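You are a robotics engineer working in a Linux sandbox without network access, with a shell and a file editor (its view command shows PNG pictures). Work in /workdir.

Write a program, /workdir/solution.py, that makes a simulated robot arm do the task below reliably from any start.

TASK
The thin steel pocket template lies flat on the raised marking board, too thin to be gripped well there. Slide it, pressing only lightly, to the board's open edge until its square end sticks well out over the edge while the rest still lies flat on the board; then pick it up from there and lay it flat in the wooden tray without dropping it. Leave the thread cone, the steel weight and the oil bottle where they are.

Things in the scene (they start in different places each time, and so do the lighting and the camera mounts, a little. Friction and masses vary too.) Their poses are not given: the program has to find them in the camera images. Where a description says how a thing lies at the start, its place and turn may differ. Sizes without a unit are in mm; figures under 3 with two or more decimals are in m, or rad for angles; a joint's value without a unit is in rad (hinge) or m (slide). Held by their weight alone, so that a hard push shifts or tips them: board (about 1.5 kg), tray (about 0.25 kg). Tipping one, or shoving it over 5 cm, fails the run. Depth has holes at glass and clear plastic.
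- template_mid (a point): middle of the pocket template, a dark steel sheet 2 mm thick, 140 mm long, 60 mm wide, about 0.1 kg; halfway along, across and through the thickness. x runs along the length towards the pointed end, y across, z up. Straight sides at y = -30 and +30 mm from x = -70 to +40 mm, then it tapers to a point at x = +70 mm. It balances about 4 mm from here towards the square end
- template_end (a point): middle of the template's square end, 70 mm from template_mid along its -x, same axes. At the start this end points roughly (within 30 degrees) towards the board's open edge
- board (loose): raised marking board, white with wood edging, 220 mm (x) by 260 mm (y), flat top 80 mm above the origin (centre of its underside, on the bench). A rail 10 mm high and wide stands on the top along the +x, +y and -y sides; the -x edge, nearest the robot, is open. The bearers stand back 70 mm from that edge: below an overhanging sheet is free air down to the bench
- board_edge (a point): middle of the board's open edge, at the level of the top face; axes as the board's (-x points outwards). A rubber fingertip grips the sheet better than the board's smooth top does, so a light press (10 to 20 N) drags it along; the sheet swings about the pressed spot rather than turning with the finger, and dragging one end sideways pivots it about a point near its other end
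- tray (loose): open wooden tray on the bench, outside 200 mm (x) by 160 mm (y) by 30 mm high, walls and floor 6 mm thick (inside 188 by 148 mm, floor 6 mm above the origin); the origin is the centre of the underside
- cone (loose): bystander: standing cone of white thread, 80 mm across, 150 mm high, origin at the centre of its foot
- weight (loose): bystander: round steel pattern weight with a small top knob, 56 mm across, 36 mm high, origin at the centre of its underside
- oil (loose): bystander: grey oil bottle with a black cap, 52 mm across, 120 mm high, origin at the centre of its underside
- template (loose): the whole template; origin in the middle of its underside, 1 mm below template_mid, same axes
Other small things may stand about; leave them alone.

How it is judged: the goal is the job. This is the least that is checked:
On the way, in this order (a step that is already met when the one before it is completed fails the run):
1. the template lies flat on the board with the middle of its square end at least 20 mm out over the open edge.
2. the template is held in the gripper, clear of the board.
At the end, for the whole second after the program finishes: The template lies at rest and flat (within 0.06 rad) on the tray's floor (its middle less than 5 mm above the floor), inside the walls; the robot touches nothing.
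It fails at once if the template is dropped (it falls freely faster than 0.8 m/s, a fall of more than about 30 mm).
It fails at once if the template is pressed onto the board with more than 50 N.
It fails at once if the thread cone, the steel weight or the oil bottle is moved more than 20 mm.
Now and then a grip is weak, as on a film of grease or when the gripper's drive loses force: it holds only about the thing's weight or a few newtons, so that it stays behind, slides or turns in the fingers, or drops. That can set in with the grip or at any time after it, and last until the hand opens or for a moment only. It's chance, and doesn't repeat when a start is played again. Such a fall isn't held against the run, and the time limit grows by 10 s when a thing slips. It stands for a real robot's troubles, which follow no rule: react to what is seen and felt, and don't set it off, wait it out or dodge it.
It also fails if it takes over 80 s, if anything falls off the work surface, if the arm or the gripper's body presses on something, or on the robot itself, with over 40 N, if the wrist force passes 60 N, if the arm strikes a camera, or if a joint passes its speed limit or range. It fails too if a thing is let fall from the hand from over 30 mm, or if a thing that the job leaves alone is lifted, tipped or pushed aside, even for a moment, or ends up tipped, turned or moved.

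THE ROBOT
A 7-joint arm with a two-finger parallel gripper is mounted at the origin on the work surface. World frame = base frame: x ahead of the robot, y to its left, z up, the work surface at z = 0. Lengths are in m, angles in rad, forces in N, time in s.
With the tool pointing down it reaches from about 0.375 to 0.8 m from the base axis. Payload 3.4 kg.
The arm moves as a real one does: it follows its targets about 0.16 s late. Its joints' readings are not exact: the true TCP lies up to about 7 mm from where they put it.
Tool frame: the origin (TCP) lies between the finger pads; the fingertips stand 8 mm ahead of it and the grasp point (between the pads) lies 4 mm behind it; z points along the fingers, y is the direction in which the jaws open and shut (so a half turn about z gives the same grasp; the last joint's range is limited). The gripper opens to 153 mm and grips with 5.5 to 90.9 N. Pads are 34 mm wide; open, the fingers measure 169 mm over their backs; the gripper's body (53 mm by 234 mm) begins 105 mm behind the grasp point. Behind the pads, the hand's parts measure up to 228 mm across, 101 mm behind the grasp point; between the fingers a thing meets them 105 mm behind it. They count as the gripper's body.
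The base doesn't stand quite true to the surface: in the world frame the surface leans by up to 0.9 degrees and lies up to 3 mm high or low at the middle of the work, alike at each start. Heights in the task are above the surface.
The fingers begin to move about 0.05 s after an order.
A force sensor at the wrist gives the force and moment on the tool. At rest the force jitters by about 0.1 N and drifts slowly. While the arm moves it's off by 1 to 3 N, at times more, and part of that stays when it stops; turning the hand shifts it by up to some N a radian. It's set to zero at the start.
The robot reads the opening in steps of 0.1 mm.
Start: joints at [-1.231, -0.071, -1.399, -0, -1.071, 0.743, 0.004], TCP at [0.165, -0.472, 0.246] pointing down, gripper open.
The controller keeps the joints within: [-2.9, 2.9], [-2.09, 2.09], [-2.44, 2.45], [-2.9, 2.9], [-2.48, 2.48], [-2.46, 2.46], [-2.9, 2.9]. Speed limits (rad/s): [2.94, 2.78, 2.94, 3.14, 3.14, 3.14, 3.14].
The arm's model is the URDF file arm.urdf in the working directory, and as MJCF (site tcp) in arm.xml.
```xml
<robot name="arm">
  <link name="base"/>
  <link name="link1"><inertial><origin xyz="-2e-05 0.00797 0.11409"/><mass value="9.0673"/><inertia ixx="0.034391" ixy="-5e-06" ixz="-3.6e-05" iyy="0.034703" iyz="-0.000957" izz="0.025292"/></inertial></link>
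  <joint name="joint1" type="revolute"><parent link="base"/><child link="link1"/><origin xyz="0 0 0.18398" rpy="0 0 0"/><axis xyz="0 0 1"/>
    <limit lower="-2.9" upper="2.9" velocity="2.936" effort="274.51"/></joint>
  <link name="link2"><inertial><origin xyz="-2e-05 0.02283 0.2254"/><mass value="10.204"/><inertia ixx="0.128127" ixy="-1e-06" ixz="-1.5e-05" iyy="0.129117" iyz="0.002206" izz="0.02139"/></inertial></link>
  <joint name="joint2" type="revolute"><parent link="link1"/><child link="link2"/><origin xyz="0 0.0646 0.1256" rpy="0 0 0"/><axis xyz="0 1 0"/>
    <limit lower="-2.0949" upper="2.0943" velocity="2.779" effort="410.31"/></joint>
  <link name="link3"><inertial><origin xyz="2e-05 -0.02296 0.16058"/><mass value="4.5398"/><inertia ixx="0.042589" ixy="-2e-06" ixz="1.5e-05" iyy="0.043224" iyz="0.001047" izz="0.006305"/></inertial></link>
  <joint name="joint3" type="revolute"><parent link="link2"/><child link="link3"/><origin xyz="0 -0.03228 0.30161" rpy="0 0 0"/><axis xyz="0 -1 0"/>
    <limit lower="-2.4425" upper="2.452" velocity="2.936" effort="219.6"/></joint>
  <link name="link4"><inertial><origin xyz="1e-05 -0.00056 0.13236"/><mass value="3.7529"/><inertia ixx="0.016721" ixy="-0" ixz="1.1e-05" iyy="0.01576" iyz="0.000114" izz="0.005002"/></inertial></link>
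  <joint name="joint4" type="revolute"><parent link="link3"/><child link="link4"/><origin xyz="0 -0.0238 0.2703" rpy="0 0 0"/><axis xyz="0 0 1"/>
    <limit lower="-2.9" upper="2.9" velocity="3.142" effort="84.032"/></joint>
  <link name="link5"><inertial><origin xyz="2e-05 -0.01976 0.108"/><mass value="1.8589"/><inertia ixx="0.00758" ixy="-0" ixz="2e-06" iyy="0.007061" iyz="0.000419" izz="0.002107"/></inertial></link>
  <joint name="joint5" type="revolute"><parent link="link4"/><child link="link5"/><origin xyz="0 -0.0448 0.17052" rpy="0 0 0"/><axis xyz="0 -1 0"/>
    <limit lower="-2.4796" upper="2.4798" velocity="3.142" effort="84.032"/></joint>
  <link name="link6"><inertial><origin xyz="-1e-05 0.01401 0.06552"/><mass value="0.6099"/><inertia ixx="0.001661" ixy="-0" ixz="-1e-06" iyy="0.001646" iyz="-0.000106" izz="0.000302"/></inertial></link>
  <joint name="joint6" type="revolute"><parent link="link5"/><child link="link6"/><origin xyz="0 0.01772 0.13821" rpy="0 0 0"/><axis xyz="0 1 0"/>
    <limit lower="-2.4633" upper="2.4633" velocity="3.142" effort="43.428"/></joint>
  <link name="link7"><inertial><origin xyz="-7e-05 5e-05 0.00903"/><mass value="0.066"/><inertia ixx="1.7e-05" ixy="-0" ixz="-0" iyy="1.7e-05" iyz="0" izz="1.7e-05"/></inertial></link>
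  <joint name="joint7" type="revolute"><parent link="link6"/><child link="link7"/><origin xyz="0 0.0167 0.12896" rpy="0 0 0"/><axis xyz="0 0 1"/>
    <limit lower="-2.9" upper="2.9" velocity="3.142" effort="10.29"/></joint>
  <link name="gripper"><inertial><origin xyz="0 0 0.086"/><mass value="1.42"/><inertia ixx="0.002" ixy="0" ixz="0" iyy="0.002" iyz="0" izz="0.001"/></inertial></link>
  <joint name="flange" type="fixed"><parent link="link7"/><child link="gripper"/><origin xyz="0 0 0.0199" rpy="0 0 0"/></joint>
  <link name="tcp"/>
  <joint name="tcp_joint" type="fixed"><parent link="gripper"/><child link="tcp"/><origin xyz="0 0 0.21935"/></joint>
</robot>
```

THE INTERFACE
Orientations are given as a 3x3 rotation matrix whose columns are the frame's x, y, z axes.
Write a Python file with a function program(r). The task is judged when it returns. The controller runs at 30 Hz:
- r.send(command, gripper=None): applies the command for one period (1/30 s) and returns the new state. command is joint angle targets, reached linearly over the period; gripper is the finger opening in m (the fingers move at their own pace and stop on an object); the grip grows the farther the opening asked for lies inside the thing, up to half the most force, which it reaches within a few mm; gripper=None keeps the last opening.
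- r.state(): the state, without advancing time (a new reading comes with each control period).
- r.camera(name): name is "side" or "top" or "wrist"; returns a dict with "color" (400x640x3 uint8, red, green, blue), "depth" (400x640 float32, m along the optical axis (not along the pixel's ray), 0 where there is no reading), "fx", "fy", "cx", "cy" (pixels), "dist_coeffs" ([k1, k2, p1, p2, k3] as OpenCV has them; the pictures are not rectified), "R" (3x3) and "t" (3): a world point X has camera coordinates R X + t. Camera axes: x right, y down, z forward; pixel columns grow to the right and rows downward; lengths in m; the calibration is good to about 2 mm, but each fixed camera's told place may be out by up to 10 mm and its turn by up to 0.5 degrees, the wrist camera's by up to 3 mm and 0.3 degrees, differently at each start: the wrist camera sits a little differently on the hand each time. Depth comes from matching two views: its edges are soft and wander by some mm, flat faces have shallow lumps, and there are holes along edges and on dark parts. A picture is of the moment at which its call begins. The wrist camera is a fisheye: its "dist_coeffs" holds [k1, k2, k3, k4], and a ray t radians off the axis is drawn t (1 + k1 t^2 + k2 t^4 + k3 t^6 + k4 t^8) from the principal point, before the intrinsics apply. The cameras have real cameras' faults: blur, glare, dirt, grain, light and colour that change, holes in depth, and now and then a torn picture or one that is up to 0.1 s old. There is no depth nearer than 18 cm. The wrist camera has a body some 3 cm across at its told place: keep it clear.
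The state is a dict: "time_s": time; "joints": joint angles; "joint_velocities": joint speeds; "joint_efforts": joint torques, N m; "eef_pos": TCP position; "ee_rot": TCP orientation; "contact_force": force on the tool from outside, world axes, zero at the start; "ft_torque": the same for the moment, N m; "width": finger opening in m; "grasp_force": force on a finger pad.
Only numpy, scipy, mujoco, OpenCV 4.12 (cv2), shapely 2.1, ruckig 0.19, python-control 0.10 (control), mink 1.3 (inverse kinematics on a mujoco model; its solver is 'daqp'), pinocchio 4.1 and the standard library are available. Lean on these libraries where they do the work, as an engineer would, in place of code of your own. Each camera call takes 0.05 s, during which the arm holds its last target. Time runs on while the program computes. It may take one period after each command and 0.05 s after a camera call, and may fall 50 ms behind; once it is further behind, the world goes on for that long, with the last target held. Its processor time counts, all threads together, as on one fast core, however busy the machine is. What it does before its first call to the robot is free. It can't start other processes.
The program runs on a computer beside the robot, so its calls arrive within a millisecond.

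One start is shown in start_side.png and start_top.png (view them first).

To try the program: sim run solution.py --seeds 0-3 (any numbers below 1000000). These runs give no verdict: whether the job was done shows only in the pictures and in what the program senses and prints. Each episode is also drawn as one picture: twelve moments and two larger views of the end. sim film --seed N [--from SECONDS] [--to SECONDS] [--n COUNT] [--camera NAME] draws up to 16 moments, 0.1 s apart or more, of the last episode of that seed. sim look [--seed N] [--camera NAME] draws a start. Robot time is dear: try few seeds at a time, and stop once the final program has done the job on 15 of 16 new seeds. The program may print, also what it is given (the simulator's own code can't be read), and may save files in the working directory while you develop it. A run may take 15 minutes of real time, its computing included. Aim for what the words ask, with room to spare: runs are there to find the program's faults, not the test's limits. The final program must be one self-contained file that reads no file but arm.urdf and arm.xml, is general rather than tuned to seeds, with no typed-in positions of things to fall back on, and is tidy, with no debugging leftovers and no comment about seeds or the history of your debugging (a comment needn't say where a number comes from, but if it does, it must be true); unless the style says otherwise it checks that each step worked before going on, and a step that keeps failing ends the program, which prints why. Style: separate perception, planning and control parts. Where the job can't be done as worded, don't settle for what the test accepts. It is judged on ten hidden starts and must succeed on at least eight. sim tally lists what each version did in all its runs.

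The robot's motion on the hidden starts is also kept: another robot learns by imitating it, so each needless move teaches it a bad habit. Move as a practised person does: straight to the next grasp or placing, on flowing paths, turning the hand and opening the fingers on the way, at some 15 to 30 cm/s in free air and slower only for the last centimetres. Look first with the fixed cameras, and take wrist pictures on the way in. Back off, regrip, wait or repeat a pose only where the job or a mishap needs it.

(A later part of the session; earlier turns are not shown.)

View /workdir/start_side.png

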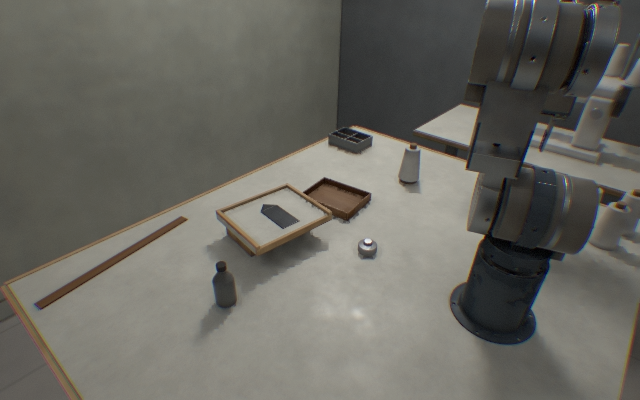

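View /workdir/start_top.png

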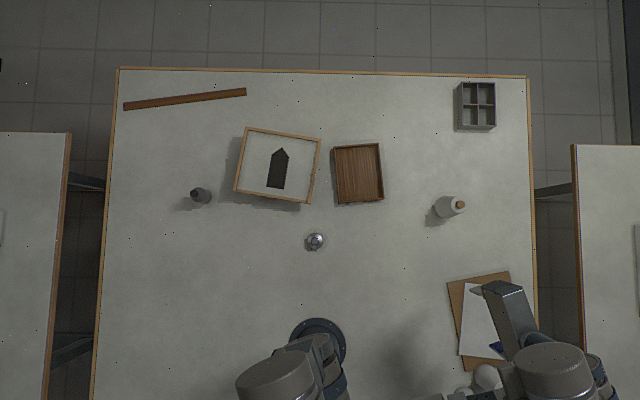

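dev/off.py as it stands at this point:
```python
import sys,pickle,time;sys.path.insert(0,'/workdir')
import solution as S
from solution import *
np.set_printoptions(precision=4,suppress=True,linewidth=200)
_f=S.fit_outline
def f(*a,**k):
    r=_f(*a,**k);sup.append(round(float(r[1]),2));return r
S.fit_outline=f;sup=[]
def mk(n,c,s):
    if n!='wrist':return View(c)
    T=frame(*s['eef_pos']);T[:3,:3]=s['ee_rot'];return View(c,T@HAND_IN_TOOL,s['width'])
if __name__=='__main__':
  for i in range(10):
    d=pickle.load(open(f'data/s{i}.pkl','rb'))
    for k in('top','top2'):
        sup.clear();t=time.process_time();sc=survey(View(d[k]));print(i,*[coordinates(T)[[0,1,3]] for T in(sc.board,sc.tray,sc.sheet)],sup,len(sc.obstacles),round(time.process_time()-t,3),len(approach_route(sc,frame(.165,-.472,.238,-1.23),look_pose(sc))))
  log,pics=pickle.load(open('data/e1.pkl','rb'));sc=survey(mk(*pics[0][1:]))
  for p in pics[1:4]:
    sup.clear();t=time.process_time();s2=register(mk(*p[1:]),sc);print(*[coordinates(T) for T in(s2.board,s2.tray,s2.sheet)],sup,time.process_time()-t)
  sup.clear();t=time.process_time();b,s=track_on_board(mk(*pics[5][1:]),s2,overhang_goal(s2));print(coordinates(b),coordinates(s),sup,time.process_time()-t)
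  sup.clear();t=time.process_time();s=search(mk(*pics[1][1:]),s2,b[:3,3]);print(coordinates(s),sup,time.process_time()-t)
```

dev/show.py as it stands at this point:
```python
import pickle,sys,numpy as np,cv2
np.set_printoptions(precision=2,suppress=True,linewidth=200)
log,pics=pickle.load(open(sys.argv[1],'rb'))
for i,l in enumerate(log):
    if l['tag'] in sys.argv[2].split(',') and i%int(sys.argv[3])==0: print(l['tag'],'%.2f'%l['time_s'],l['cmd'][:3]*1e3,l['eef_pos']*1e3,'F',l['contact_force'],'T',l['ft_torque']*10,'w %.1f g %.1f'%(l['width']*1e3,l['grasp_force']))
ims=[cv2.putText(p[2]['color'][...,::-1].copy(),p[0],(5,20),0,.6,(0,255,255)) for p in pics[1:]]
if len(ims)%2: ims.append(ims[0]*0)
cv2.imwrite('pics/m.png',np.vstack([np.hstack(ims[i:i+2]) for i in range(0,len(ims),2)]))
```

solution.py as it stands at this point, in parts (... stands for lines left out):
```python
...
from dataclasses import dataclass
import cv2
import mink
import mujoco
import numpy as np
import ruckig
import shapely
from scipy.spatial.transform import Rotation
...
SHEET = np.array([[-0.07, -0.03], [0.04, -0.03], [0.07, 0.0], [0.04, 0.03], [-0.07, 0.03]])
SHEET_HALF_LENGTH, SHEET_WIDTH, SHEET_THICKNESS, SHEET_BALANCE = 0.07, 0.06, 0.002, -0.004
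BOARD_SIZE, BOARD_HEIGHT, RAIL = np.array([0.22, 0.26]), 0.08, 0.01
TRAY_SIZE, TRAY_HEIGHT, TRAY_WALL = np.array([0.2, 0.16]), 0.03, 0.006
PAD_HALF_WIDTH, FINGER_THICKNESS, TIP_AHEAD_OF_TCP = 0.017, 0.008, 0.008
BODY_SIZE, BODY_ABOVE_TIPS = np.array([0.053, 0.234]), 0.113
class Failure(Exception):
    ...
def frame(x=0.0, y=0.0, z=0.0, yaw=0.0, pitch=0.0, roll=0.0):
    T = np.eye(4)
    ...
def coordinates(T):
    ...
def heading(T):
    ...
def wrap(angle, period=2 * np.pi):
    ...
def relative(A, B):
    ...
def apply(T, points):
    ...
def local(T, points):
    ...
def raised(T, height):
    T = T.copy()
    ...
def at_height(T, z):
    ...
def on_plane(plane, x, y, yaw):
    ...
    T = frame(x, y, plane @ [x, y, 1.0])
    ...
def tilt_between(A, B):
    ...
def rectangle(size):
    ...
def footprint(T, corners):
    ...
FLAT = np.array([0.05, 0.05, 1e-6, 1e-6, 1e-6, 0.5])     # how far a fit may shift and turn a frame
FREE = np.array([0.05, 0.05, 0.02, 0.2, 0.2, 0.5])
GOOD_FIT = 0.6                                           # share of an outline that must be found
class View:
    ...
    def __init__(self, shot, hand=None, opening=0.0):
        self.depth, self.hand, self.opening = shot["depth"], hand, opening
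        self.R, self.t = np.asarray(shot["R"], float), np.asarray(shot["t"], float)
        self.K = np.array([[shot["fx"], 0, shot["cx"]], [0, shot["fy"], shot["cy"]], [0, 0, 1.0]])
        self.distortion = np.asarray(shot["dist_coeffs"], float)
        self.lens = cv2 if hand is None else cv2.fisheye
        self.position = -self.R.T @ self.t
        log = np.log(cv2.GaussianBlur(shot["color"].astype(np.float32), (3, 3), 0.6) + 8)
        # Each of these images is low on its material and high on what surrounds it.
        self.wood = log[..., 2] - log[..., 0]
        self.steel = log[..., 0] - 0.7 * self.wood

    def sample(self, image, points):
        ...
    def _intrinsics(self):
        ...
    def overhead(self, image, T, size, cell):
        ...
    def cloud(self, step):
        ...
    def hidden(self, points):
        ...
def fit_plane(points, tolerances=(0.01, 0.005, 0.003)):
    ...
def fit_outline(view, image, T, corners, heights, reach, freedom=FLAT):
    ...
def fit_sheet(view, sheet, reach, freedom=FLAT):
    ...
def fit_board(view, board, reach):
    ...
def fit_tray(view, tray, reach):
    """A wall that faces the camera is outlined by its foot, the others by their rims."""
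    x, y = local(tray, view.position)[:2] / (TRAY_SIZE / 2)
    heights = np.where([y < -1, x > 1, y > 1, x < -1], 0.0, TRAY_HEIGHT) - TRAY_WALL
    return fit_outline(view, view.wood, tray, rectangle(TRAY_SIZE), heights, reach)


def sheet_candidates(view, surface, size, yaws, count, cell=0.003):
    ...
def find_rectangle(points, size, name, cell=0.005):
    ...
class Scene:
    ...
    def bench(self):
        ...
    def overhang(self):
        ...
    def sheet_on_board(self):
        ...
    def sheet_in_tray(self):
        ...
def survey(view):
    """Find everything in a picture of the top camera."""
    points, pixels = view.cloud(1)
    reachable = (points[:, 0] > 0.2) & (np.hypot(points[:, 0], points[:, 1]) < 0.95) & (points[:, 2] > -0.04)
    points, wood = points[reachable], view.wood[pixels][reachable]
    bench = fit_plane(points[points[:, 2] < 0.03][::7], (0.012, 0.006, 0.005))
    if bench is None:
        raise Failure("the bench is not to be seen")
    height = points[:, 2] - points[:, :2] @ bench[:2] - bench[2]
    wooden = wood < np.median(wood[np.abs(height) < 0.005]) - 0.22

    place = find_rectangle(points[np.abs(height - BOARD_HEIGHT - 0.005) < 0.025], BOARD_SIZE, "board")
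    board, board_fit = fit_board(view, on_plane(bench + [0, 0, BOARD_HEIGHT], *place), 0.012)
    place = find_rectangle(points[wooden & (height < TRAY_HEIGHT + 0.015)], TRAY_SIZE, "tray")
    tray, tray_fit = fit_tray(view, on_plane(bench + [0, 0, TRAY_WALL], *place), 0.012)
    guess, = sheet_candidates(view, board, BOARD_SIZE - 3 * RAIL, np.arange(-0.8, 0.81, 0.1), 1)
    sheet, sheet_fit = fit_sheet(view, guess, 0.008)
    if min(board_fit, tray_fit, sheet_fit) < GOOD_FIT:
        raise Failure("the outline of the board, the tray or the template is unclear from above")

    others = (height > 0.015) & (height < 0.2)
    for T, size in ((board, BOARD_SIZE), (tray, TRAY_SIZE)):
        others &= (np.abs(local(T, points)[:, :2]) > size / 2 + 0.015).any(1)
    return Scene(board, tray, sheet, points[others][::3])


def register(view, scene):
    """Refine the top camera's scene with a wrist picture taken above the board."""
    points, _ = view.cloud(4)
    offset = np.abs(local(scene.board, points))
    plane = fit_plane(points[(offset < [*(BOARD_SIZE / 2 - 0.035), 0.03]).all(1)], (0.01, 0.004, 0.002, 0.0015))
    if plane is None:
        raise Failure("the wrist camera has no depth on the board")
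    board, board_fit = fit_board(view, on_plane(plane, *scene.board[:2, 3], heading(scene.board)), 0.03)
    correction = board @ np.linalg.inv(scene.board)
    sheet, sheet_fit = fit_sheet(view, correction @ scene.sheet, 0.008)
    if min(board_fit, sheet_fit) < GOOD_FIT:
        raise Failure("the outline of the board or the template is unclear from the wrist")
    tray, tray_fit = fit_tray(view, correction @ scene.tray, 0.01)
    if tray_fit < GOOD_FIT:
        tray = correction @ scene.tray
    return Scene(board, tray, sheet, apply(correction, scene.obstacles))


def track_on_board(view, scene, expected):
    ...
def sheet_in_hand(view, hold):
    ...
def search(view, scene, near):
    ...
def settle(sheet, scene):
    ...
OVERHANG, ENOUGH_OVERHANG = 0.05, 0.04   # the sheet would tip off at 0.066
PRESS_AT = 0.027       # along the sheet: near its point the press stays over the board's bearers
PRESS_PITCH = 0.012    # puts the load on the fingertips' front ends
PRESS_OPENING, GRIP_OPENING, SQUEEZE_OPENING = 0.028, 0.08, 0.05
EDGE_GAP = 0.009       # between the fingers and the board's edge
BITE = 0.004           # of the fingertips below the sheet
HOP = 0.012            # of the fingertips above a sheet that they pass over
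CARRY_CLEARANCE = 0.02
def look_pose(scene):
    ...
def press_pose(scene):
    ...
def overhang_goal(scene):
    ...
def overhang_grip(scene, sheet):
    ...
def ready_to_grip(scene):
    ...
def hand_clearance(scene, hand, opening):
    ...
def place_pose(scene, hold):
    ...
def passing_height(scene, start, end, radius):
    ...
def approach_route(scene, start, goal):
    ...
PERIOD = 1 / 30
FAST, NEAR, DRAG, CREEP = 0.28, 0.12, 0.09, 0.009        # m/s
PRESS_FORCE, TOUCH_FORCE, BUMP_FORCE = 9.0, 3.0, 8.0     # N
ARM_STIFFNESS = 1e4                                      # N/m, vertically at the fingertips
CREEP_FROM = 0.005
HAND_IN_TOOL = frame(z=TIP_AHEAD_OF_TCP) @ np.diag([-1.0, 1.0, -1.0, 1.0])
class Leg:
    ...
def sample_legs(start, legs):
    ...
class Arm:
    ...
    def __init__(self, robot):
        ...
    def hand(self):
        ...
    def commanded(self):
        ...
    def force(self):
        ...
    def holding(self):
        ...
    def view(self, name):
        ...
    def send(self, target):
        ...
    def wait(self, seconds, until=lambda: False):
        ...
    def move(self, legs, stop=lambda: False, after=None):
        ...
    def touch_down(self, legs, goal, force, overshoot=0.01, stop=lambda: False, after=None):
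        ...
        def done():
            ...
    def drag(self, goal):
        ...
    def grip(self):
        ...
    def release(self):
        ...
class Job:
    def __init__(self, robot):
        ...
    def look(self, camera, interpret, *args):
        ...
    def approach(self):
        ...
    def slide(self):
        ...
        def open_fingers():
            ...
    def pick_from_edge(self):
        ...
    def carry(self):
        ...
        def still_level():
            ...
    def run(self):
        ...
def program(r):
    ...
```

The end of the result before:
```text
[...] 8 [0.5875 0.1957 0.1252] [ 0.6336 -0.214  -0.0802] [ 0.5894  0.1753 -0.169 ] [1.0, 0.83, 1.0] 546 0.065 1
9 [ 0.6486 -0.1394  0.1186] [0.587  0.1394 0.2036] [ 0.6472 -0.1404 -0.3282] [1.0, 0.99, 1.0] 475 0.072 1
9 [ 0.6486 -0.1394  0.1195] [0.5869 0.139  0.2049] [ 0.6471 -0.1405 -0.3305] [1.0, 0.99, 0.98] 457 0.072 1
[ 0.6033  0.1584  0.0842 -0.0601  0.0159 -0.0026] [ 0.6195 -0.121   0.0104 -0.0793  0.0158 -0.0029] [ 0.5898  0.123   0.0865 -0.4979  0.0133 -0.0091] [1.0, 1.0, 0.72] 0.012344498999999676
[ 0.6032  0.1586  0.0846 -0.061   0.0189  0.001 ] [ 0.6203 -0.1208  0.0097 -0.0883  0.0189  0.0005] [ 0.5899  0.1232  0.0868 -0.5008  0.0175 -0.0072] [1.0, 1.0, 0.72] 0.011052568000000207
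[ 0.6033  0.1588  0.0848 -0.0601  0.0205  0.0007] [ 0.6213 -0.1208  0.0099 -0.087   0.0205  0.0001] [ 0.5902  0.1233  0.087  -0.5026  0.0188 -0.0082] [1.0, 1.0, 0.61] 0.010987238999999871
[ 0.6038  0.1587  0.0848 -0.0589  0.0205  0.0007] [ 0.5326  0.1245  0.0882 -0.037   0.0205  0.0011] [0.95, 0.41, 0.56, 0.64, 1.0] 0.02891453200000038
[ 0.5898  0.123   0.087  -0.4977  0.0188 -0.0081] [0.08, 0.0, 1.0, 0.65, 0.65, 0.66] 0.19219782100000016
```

```bash
cd /workdir; cat > dev/v3.py <<'E'
from off import *
log,pics=pickle.load(open('data/e1.pkl','rb'));sc=survey(mk(*pics[0][1:]))
def draw(c,v,T,cor,h=0):
    im=c['color'][...,::-1].copy();k=3;im=cv2.resize(im,None,fx=k,fy=k)
    P=apply(T,np.vstack([np.linspace(a,b,15) for a,b in zip(cor,np.roll(cor,-1,0))]))+[0,0,h]
    px=v.lens.projectPoints((P@v.R.T+v.t)[:,None],rvec=np.zeros(3),tvec=np.zeros(3),**v._intrinsics())[0][:,0]
    for p,hd in zip(px,v.hidden(P)):cv2.circle(im,tuple(int(x) for x in (p+.5)*k),1,(0,0,255) if hd else (0,255,0),-1)
    x,y=(px.mean(0)*k).astype(int);return im[max(y-210,0):max(y-210,0)+420,x-210:x+210]
o=[]
for p in pics[1:4]:
    v=mk(*p[1:]);s2=register(v,sc);o.append(draw(p[2],v,s2.sheet,SHEET))
o2=[]
for i in (1,2,7):
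    d=pickle.load(open(f'data/s{i}.pkl','rb'));v=View(d['top']);s=survey(v);o2.append(draw(d['top'],v,s.tray,rectangle(TRAY_SIZE),.024))
cv2.imwrite('pics/m.png',np.vstack([np.hstack(o),np.hstack(o2)]))
E
python dev/v3.py
```

View /workdir/pics/m.png

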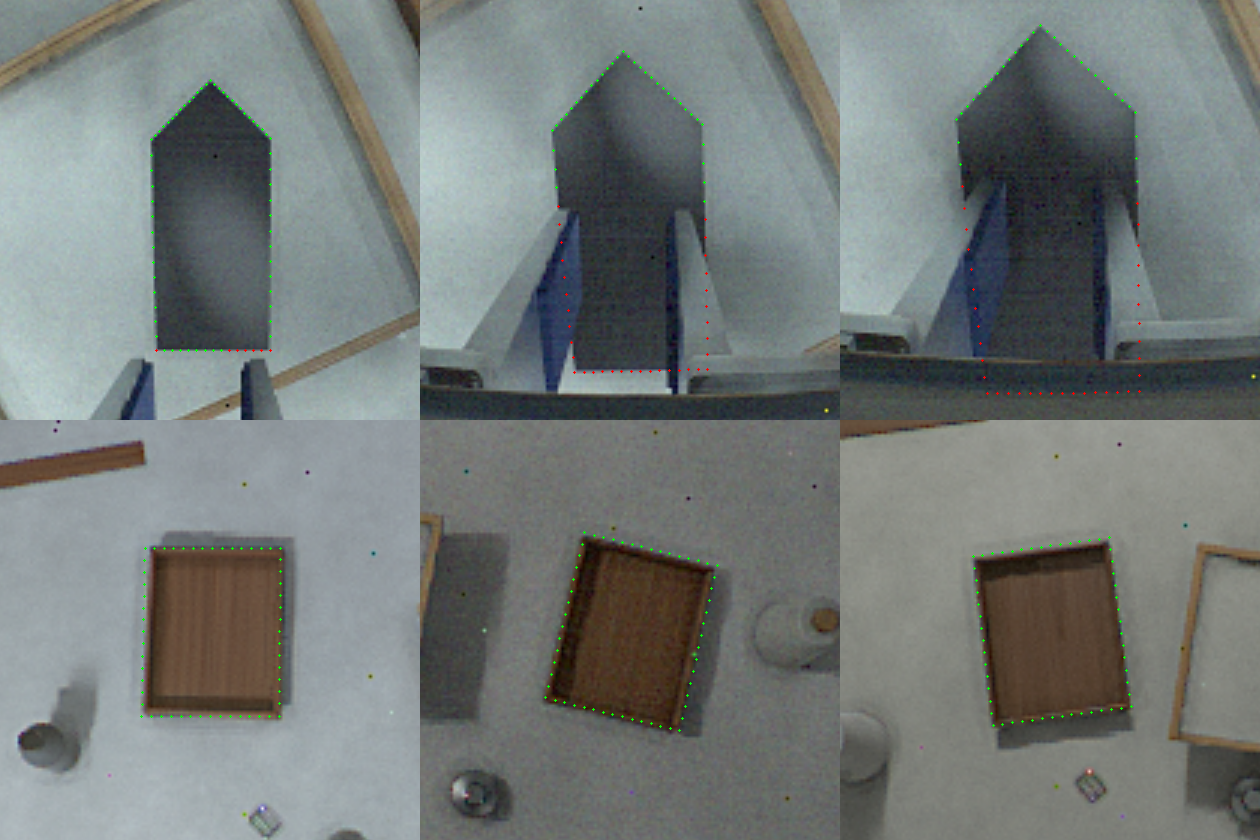

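```bash
cd /workdir; python - <<'E'
s=open('solution.py').read()
s=s.replace("""        self.steel =""","""        self.dark_wood = self.wood + 0.3 * log[..., 2]
        self.steel =""")
s=s.replace("fit_outline(view, view.wood, tray,","fit_outline(view, view.dark_wood, tray,")
s=s.replace("""    points, _ = view.cloud(4)
    offset = np.abs(local(scene.board, points))
    plane = fit_plane(points[(offset < [*(BOARD_SIZE / 2 - 0.035), 0.03]).all(1)], (0.01, 0.004, 0.002, 0.0015))
""","""    points, pixels = view.cloud(3)
    on_top = (np.abs(local(scene.board, points)) < [*(BOARD_SIZE / 2 - 0.03), 0.03]).all(1)
    bare = (np.abs(local(scene.sheet, points))[:, :2] > [0.08, 0.04]).any(1)
    plane = fit_plane(points[on_top & bare], (0.01, 0.004, 0.002, 0.0015))
""").replace("points, pixels = view.cloud(3)","points, _ = view.cloud(3)")
s=s.replace("""    if min(board_fit, tray_fit, sheet_fit) < GOOD_FIT:
        raise Failure("the outline of the board, the tray or the template is unclear from above")""","""    if min(board_fit, sheet_fit) < GOOD_FIT or tray_fit < GOOD_FIT / 2:
        raise Failure("the outline of the board, the tray or the template is unclear from above")""")
open('solution.py','w').write(s)
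E
OMP_NUM_THREADS=1 python dev/off.py | cut -c1-220
cat > dev/tail.py <<'E'

# ---- dev recorder
import pickle as _pk, hashlib as _h, sys as _sys
_program=program
class _Rec:
    def __init__(s,r): s.r=r;s.log=[];s.pics=[];s.s=None
    def _tag(s):
        f=_sys._getframe(2);t='?'
        while f:
            if type(f.f_locals.get('self')).__name__=='Job' and f.f_code.co_name not in('look','<lambda>'): return f.f_code.co_name
            f=f.f_back
        return t
    def state(s): s.s=s.r.state();return s.s
    def send(s,q,g=None):
        s.s=s.r.send(q,g);a=_sys._getframe(1).f_locals['self'];s.log.append(dict(s.s,q=np.array(q),cmd=a.target.copy(),tag=s._tag()));return s.s
    def camera(s,n):
        c=s.r.camera(n);s.pics.append((s._tag(),n,c,s.s));return c
def program(r):
    np.set_printoptions(precision=4,suppress=True,linewidth=200)
    R=_Rec(r)
    try:_program(R)
    finally:
        h=_h.md5(R.pics[0][2]['R'].tobytes()).hexdigest()[:6];print('log',h)
        _pk.dump((R.log,R.pics),open(f'data/r_{h}.pkl','wb'))
E
cat > dev/run.sh <<'E'
cd /workdir; cat solution.py $2 dev/tail.py > dev/logged.py; sim run dev/logged.py --seeds $1
E
bash dev/run.sh 6
```

```text
0 [ 0.6399  0.1731 -0.2191] [ 0.5817 -0.1222  0.1092] [0.6587 0.195  0.1117] [0.99, 1.0, 1.0] 534 0.077 1
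0 [ 0.6399  0.173  -0.2185] [ 0.5817 -0.1223  0.1092] [0.6587 0.195  0.1106] [0.99, 1.0, 1.0] 532 0.065 1
1 [ 0.5844 -0.1847  0.1978] [ 0.6525  0.2024 -0.0132] [ 0.5663 -0.1679  0.0523] [1.0, 0.77, 1.0] 497 0.064 1
1 [ 0.5844 -0.1847  0.1979] [ 0.6524  0.2025 -0.0141] [ 0.5663 -0.1679  0.0525] [1.0, 0.73, 1.0] 483 0.064 2
2 [ 0.6006  0.1733 -0.1847] [ 0.567  -0.1941 -0.2264] [ 0.606   0.178  -0.2412] [1.0, 0.77, 0.96] 421 0.062 1
2 [ 0.6006  0.1733 -0.1851] [ 0.5673 -0.1934 -0.211 ] [ 0.6061  0.1779 -0.2433] [1.0, 0.76, 0.96] 446 0.06 1
3 [ 0.5209 -0.1527  0.0389] [ 0.5386  0.1589 -0.1658] [ 0.5101 -0.1618 -0.0295] [1.0, 0.96, 1.0] 468 0.06 2
3 [ 0.5209 -0.1527  0.0389] [ 0.5387  0.1589 -0.1627] [ 0.5101 -0.1618 -0.0305] [1.0, 0.93, 1.0] 465 0.061 1
4 [ 0.6251  0.2215 -0.1904] [ 0.5714 -0.1659 -0.1715] [ 0.6334  0.2535 -0.2536] [1.0, 0.8, 1.0] 470 0.059 1
4 [ 0.6252  0.2215 -0.1905] [ 0.5709 -0.1659 -0.1749] [ 0.6334  0.2536 -0.2558] [1.0, 0.86, 1.0] 478 0.06 1
5 [ 0.6183 -0.1286 -0.1014] [ 0.6473  0.1168 -0.2327] [ 0.6348 -0.1182 -0.1669] [1.0, 0.94, 1.0] 461 0.06 1
5 [ 0.6183 -0.1287 -0.1013] [ 0.6473  0.1168 -0.2324] [ 0.6348 -0.1182 -0.1665] [1.0, 0.94, 1.0] 468 0.06 1
6 [ 0.6002  0.1625 -0.0533] [ 0.6197 -0.1165 -0.0856] [ 0.5874  0.1272 -0.4888] [1.0, 0.83, 0.98] 477 0.061 1
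6 [ 0.6004  0.1625 -0.0553] [ 0.6199 -0.1175 -0.0864] [ 0.5877  0.1272 -0.4955] [1.0, 0.87, 1.0] 506 0.061 1
7 [ 0.5852 -0.1024 -0.1162] [0.6125 0.18   0.1655] [ 0.5834 -0.1176 -0.3427] [1.0, 0.79, 1.0] 470 0.062 1
7 [ 0.5852 -0.1023 -0.1162] [0.6126 0.18   0.1682] [ 0.5833 -0.1176 -0.3421] [1.0, 0.74, 1.0] 437 0.061 1
8 [0.5876 0.1958 0.1251] [ 0.6342 -0.2119 -0.0862] [ 0.5895  0.1754 -0.171 ] [1.0, 0.86, 1.0] 534 0.06 1
8 [0.5875 0.1957 0.1252] [ 0.6338 -0.2127 -0.0825] [ 0.5894  0.1753 -0.169 ] [1.0, 0.83, 1.0] 546 0.06 1
9 [ 0.6486 -0.1394  0.1186] [0.5871 0.1389 0.2027] [ 0.6472 -0.1404 -0.3282] [1.0, 0.97, 1.0] 475 0.061 1
9 [ 0.6486 -0.1394  0.1195] [0.5868 0.1385 0.2086] [ 0.6471 -0.1405 -0.3305] [1.0, 0.97, 0.98] 457 0.061 1
[ 0.6032  0.1583  0.0836 -0.06    0.0123  0.0034] [ 0.6192 -0.1211  0.0083 -0.0801  0.0123  0.0032] [ 0.5897  0.123   0.0857 -0.4977  0.0126 -0.0021] [1.0, 1.0, 0.94] 0.01301303999999992
[ 0.6032  0.1584  0.0841 -0.0603  0.0108  0.004 ] [ 0.6197 -0.1209  0.0086 -0.0842  0.0109  0.0037] [ 0.5899  0.1232  0.086  -0.5009  0.0114 -0.001 ] [1.0, 1.0, 0.85] 0.011008577999999991
[ 0.6033  0.1586  0.0842 -0.0591  0.012   0.0041] [ 0.6206 -0.121   0.0087 -0.0845  0.0121  0.0038] [ 0.5901  0.1233  0.0862 -0.5016  0.0126 -0.0014] [1.0, 1.0, 0.73] 0.011079628999999924
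[ 0.6037  0.1583  0.0842 -0.0562  0.012   0.0042] [ 0.5152  0.1448  0.0872 -0.819   0.0115 -0.0053] [1.0, 0.35, 0.68, 0.0, 0.64] 0.026807610999999953
[ 0.5897  0.123   0.0862 -0.4975  0.0126 -0.0014] [1.0, 0.65, 0.65, 0.66] 0.16749418900000013
seed 6: ran (14.41 s, 0.24 s of it while the program computed)
  peaks (forces smoothed over 0.04 s; joint_speed as a share of its limit): {'wrist_N': 14.87, 'joint_speed': 0.23}
  printed:
    overhang 0.04943909921856758 skew -0.006086460770610235 -0.0016561179417984787
    True True
    in hand [ 0.0481 -0.0006  0.0073  0.0134  0.0147 -0.0055] [0.0472 0.     0.0064 0.     0.     0.    ]
    in hand [ 0.0482 -0.0007  0.0074  0.0124  0.0132  0.0004] [0.0472 0.     0.0064 0.     0.     0.    ]
    placed True 0.0003664457164574298
    True [ 0.0002 -0.0067  0.002   0.0345  0.      0.    ]
    log d9aa1c
seed 6 drawn, picture: /workdir/pics/film_12_6.png
1 run
```

View /workdir/pics/film_12_6.png

```bash
cd /workdir; python dev/show.py data/r_d9aa1c.pkl slide,pick_from_edge,carry 3
```

View /workdir/pics/m.png

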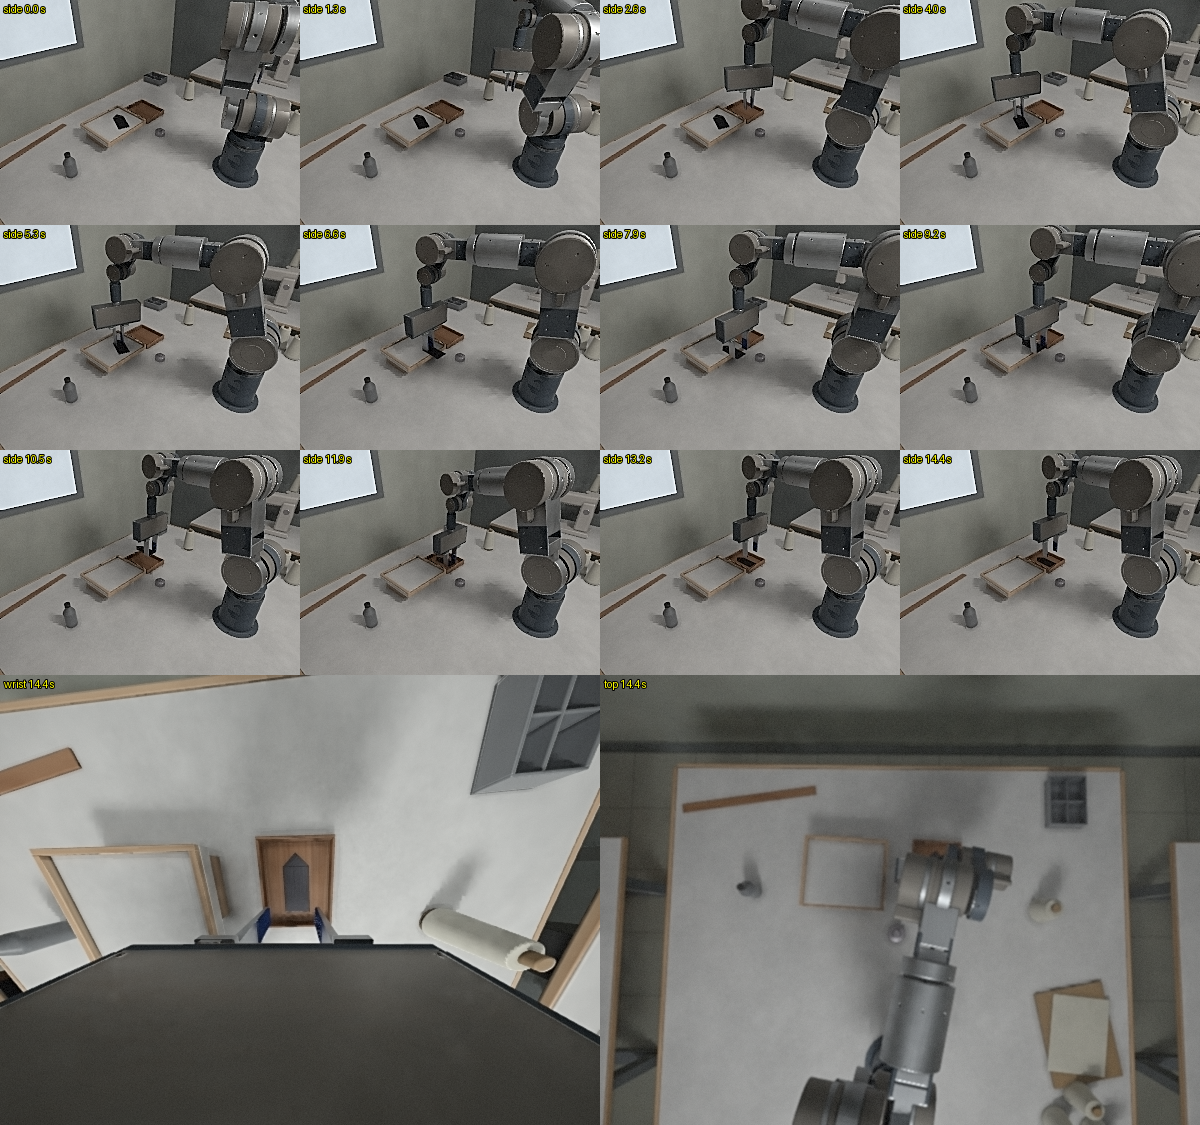

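```text
slide 3.49 [575.54 133.78 126.58] [573.74 133.62 135.35] F [-0.37 -0.13 -0.07] T [ 0.11 -0.23 -0.16] w 28.0 g 0.0
slide 3.59 [580.52 130.7  123.32] [574.69 133.49 135.33] F [-0.81  0.03  0.31] T [0.16 0.2  0.2 ] w 28.0 g 0.0
slide 3.69 [590.62 124.45 116.72] [578.23 132.07 133.61] F [-1.56  0.57  0.57] T [0.7  0.5  0.11] w 28.0 g 0.0
slide 3.79 [602.09 117.35 109.22] [586.15 127.68 128.72] F [-0.94  0.74  0.67] T [0.3  0.4  0.17] w 28.0 g 0.0
slide 3.89 [610.5  112.14 103.42] [596.82 120.79 121.23] F [-0.05  0.5  -0.03] T [ 0.04 -0.41  0.34] w 28.0 g 0.0
slide 3.99 [613.45 110.31  97.84] [606.48 114.12 113.73] F [-0.05 -0.25  0.  ] T [-0.47 -0.84  0.25] w 28.0 g 0.0
slide 4.09 [613.62 110.21  92.47] [612.07 110.38 107.76] F [ 0.49 -0.81 -0.26] T [-0.53 -1.28  0.14] w 28.0 g 0.0
slide 4.19 [613.62 110.21  90.44] [612.96 109.71 102.98] F [ 0.28  0.21 -0.14] T [-0.34 -0.6   0.07] w 28.0 g 0.0
slide 4.29 [613.62 110.21  89.53] [612.75 109.87  99.86] F [-0.45  0.14 -0.01] T [-0.11 -0.26  0.19] w 28.0 g 0.0
slide 4.39 [613.62 110.21  88.63] [612.98 109.91  98.56] F [-0.57  0.18 -0.1 ] T [-0.   -0.27 -0.03] w 28.0 g 0.0
slide 4.49 [613.62 110.21  87.73] [613.72 110.11  97.98] F [-0.18 -0.2  -0.12] T [-0.09 -0.35 -0.02] w 28.0 g 0.0
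slide 4.59 [613.62 110.21  86.83] [614.04 110.23  97.05] F [-0.41 -0.28  0.32] T [-0.07 -0.3  -0.03] w 28.0 g 0.0
slide 4.69 [613.62 110.21  85.93] [613.92 110.22  95.78] F [-0.49 -0.07  0.28] T [-0.11 -0.28 -0.  ] w 28.0 g 0.0
slide 4.79 [613.62 110.21  85.03] [613.76 110.19  94.55] F [-0.37 -0.16  0.27] T [-0.01 -0.35 -0.12] w 28.0 g 0.0
slide 4.89 [613.62 110.21  84.13] [613.73 110.18  93.53] F [-0.27  0.13 -0.03] T [-0.18 -0.22  0.1 ] w 28.0 g 0.0
slide 4.99 [613.62 110.21  83.23] [613.76 110.19  92.64] F [-0.45 -0.04  0.01] T [-0.04 -0.22 -0.04] w 28.0 g 0.0
slide 5.09 [613.37 110.22  83.65] [613.78 110.19  92.44] F [-3.18 -0.27 12.62] T [-2.06  6.13 -0.12] w 28.0 g 6.2
slide 5.19 [609.82 110.43  83.87] [613.82 110.21  92.45] F [-2.52 -0.44 11.68] T [-2.56  5.02 -0.17] w 28.0 g 5.8
slide 5.29 [602.55 110.86  84.  ] [613.62 110.52  92.48] F [ 1.68 -0.94  8.43] T [-4.14 -3.9   0.13] w 28.0 g 4.2
slide 5.39 [594.88 111.32  84.02] [609.04 111.04  92.53] F [ 1.92 -0.46  8.36] T [-2.45 -4.02  0.23] w 28.0 g 4.3
slide 5.49 [587.21 111.77  84.08] [601.54 111.66  92.59] F [ 1.82 -0.77  9.08] T [-2.38 -3.87  0.4 ] w 28.0 g 4.2
slide 5.59 [579.53 112.23  84.16] [593.68 112.15  92.65] F [ 1.49 -0.22  8.51] T [-2.22 -3.68  0.16] w 28.0 g 4.0
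slide 5.69 [571.86 112.68  84.21] [585.94 112.64  92.7 ] F [0.59 0.22 8.23] T [-2.01 -3.64  0.25] w 28.0 g 3.8
slide 5.79 [564.18 113.14  84.24] [578.28 113.11  92.76] F [ 0.53 -0.59  7.85] T [-2.06 -3.72  0.11] w 28.0 g 3.8
slide 5.89 [556.51 113.6   84.26] [570.65 113.58  92.81] F [ 1.62 -0.63  7.5 ] T [-2.01 -3.82  0.13] w 28.0 g 3.9
slide 5.99 [548.84 114.05  84.28] [563.02 114.06  92.87] F [1.11 0.39 8.06] T [-2.09 -3.97  0.25] w 28.0 g 4.0
slide 6.09 [541.55 114.48  84.31] [555.39 114.53  92.92] F [ 0.56 -0.76  9.11] T [-1.88 -4.26  0.23] w 28.0 g 4.0
slide 6.19 [537.93 114.7   84.32] [547.94 114.98  92.97] F [ 0.34 -0.09  8.36] T [-2.19 -4.18  0.34] w 28.0 g 4.2
slide 6.29 [537.65 114.71  84.31] [542.32 115.32  93.01] F [ 0.76 -0.22  8.81] T [-2.16 -4.04  0.35] w 28.0 g 4.2
slide 6.39 [537.65 114.71  84.27] [540.11 115.48  93.03] F [ 0.63 -0.24  7.69] T [-2.06 -3.94  0.33] w 28.0 g 3.9
slide 6.49 [537.65 114.71  84.55] [539.82 115.5   93.03] F [ 0.51 -0.23  8.29] T [-1.94 -3.18  0.01] w 28.0 g 4.2
slide 6.59 [537.65 114.71  88.29] [539.74 115.49  93.04] F [ 0.94 -0.07  6.88] T [-1.28 -3.84  0.25] w 28.0 g 3.5
slide 6.69 [537.65 114.71  93.96] [538.11 115.16  93.68] F [-0.44 -0.17 -0.59] T [ 0.01 -0.28 -0.07] w 28.0 g 0.0
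slide 6.79 [536.66 114.77  96.23] [536.87 114.89  97.37] F [-0.52 -0.06  0.27] T [0.03 0.04 0.06] w 28.0 g 0.0
slide 6.89 [529.97 115.17  96.4 ] [537.93 115.05 102.44] F [ 0.34 -0.35  0.47] T [ 0.08 -1.13  0.07] w 28.8 g 0.0
slide 6.99 [515.51 116.03  96.67] [534.65 115.28 105.13] F [ 0.54 -0.18  0.74] T [ 0.11 -1.56 -0.  ] w 45.0 g 0.0
slide 7.09 [496.58 117.15  97.03] [523.68 115.79 105.21] F [0.23 0.07 0.28] T [-0.11 -1.23  0.06] w 66.6 g 0.0
slide 7.19 [479.07 118.19  97.36] [506.12 116.59 104.81] F [ 0.19 -0.17 -0.42] T [-0.04 -0.51  0.1 ] w 78.3 g 0.0
slide 7.29 [468.24 118.84  97.56] [487.57 117.59 104.98] F [-0.9   0.03  0.67] T [0.16 0.3  0.07] w 79.8 g 0.0
slide 7.39 [464.86 119.04  97.63] [473.19 118.46 105.37] F [-1.49  0.47  0.45] T [0.08 0.8  0.07] w 79.9 g 0.0
slide 7.49 [464.72 119.05  97.63] [466.31 119.01 105.77] F [-1.18 -0.29 -0.11] T [-0.04  0.66 -0.02] w 79.9 g 0.0
pick_from_edge 7.64 [464.74 119.08  97.63] [465.85 119.19 106.12] F [-0.12 -0.16 -0.04] T [ 0.08 -0.17  0.22] w 79.9 g 0.0
pick_from_edge 7.74 [465.44 120.15  96.63] [465.75 119.15 105.86] F [-0.15  0.02  0.15] T [ 0.05 -0.32  0.1 ] w 79.9 g 0.0
pick_from_edge 7.84 [465.68 120.51  91.63] [465.68 119.41 105.21] F [-0.72 -0.06  0.43] T [-0.12  0.08  0.15] w 79.9 g 0.0
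pick_from_edge 7.94 [465.68 120.51  85.63] [466.83 120.28 102.64] F [-0.06 -0.14  0.9 ] T [ 0.12 -0.36  0.24] w 79.9 g 0.0
pick_from_edge 8.04 [465.68 120.51  80.63] [466.45 120.48  97.04] F [-0.31 -0.28  0.14] T [-0.08 -0.06  0.09] w 79.9 g 0.0
pick_from_edge 8.14 [465.68 120.51  79.63] [465.09 120.21  90.81] F [-0.77 -0.39 -0.13] T [-0.15 -0.15  0.09] w 79.9 g 0.0
pick_from_edge 8.24 [465.68 120.51  79.63] [464.32 120.04  87.44] F [-0.46  0.   -0.54] T [-0.01 -0.11  0.15] w 79.9 g 0.0
pick_from_edge 8.34 [465.68 120.51  79.63] [465.02 120.23  87.17] F [-0.59  0.04 -0.  ] T [-0.09 -0.23  0.22] w 75.1 g 0.0
pick_from_edge 8.44 [465.68 120.51  79.63] [465.38 120.32  87.23] F [-0.4   0.1  -0.35] T [-0.04 -0.08  0.22] w 59.1 g 45.4
carry 8.54 [465.68 120.51  79.66] [465.48 120.36  87.26] F [-0.45 -0.02 -0.51] T [0.05 0.07 0.28] w 59.1 g 45.4
carry 8.64 [465.68 120.51  82.  ] [465.57 120.39  87.32] F [-0.64  0.06 -0.69] T [ 0.06  0.37 -0.04] w 59.1 g 45.4
carry 8.74 [465.68 120.51  90.67] [466.01 120.51  88.53] F [-0.15  0.35 -1.31] T [ 0.19 -0.15  0.15] w 59.1 g 45.4
carry 8.84 [465.68 120.51 102.13] [465.03 120.25  93.86] F [-0.62 -0.25 -1.58] T [-0.19  0.57  0.24] w 59.1 g 45.4
carry 8.94 [465.8  120.24 110.37] [465.65 120.42 104.19] F [-0.84 -0.21 -1.48] T [-0.03  0.48  0.09] w 59.1 g 45.4
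carry 9.04 [467.57 116.33 112.35] [467.61 120.91 115.08] F [-0.18  0.14  0.24] T [0.24 0.42 0.17] w 59.1 g 45.4
carry 9.19 [472.5  105.39 112.37] [469.68 117.26 121.45] F [-0.45  0.1  -0.3 ] T [0.36 0.39 0.07] w 59.1 g 45.4
carry 9.29 [480.74  87.17 112.37] [470.53 110.09 120.65] F [-0.94  1.02 -0.82] T [1.17 0.96 0.1 ] w 59.1 g 45.4
carry 9.39 [491.61  63.09 112.37] [475.59  96.13 119.65] F [-0.51  0.82 -1.69] T [1.15 0.92 0.06] w 59.1 g 45.4
carry 9.49 [503.13  37.58 112.37] [485.05  75.61 119.6 ] F [-0.67  1.07 -1.32] T [0.67 0.51 0.11] w 59.1 g 45.4
carry 9.59 [514.66  12.06 112.37] [496.31  51.13 119.8 ] F [-0.14  0.09 -0.91] T [0.18 0.11 0.29] w 59.1 g 45.4
carry 9.69 [526.18 -13.46 112.37] [507.82  25.6  119.85] F [-0.57 -0.46 -1.23] T [0.03 0.37 0.22] w 59.1 g 45.4
carry 9.79 [537.71 -38.98 112.37] [519.23   0.02 119.81] F [-0.09  0.23 -0.17] T [0.09 0.33 0.2 ] w 59.1 g 45.4
carry 9.89 [549.21 -64.45 112.37] [530.65 -25.5  119.77] F [-0.72  0.91 -1.04] T [0.18 0.22 0.22] w 59.1 g 45.4
carry 9.99 [559.73 -87.74 112.37] [542.1  -50.95 119.76] F [-1.02 -0.03 -1.48] T [0.01 0.19 0.18] w 59.1 g 45.4
carry 10.09 [ 567.33 -104.58  112.07] [553.11 -75.38 119.74] F [-0.65 -0.24 -0.16] T [-0.68 -0.07  0.2 ] w 59.1 g 45.4
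carry 10.19 [ 571.64 -114.12  107.78] [562.39 -95.83 119.52] F [-0.29 -1.02 -0.92] T [-1.09 -0.25  0.23] w 59.1 g 45.4
carry 10.29 [ 572.92 -116.95   97.37] [ 569.36 -109.44  117.46] F [ 0.1  -1.52  0.03] T [-1.24 -0.26  0.23] w 59.1 g 45.4
carry 10.44 [ 572.97 -117.05   85.37] [ 572.32 -115.93  105.64] F [ 0.15 -0.38 -1.5 ] T [-0.52 -0.37  0.16] w 59.1 g 45.4
carry 10.54 [ 572.97 -117.05   73.37] [ 571.2  -115.79   96.27] F [-0.32  0.59 -1.08] T [0.23 0.67 0.1 ] w 59.1 g 45.4
carry 10.64 [ 572.97 -117.05   61.37] [ 572.2  -116.     86.91] F [-0.72 -1.   -0.25] T [-0.07  0.3   0.07] w 59.1 g 45.4
carry 10.74 [ 572.97 -117.05   49.37] [ 572.83 -116.13   75.81] F [-0.58 -0.25 -1.23] T [0.17 0.28 0.24] w 59.1 g 45.4
carry 10.84 [ 572.97 -117.05   37.37] [ 572.78 -116.3    63.6 ] F [-0.31 -0.05 -0.81] T [0.02 0.13 0.21] w 59.1 g 45.4
carry 10.94 [ 572.97 -117.05   25.41] [ 572.67 -116.61   51.35] F [-1.07 -0.14 -0.38] T [0.05 0.24 0.13] w 59.1 g 45.4
carry 11.04 [ 572.97 -117.05   15.71] [ 572.73 -116.89   39.45] F [-0.74  0.09 -0.18] T [-0.13  0.09  0.23] w 59.1 g 45.4
carry 11.14 [ 572.97 -117.05   12.39] [ 572.34 -116.97   28.69] F [ 0.25 -0.03 -1.24] T [ 0.02  0.1  -0.04] w 59.1 g 45.4
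carry 11.24 [ 572.97 -117.05   11.44] [ 571.63 -116.9    21.93] F [-0.81 -0.28 -1.46] T [-0.    0.27  0.23] w 59.1 g 45.4
carry 11.34 [ 572.97 -117.05   10.54] [ 572.42 -117.02   20.04] F [-0.56  0.04 -0.81] T [0.11 0.33 0.11] w 59.1 g 45.4
carry 11.44 [ 572.97 -117.05    9.64] [ 573.7  -117.28   19.97] F [-0.53 -0.05 -0.61] T [0.05 0.16 0.21] w 59.1 g 45.4
carry 11.54 [ 572.97 -117.05    8.74] [ 574.06 -117.35   19.37] F [-0.38  0.04 -0.48] T [-0.04  0.33  0.07] w 59.1 g 45.4
carry 11.64 [ 572.97 -117.05    7.84] [ 573.66 -117.24   18.02] F [-0.44 -0.19 -0.76] T [0.16 0.22 0.12] w 59.1 g 45.4
carry 11.74 [ 572.97 -117.05    6.94] [ 573.23 -117.12   16.6 ] F [-0.42  0.03 -0.63] T [0.07 0.16 0.09] w 59.1 g 45.4
carry 11.84 [ 572.97 -117.05    6.04] [ 573.11 -117.1    15.66] F [-2.94  1.03 14.53] T [-1.96  7.55 -0.77] w 59.1 g 53.3
carry 11.94 [ 572.97 -117.05    7.66] [ 573.55 -116.88   15.7 ] F [-0.26  3.22 12.21] T [ 5.08  0.16 -0.13] w 63.9 g 6.0
```

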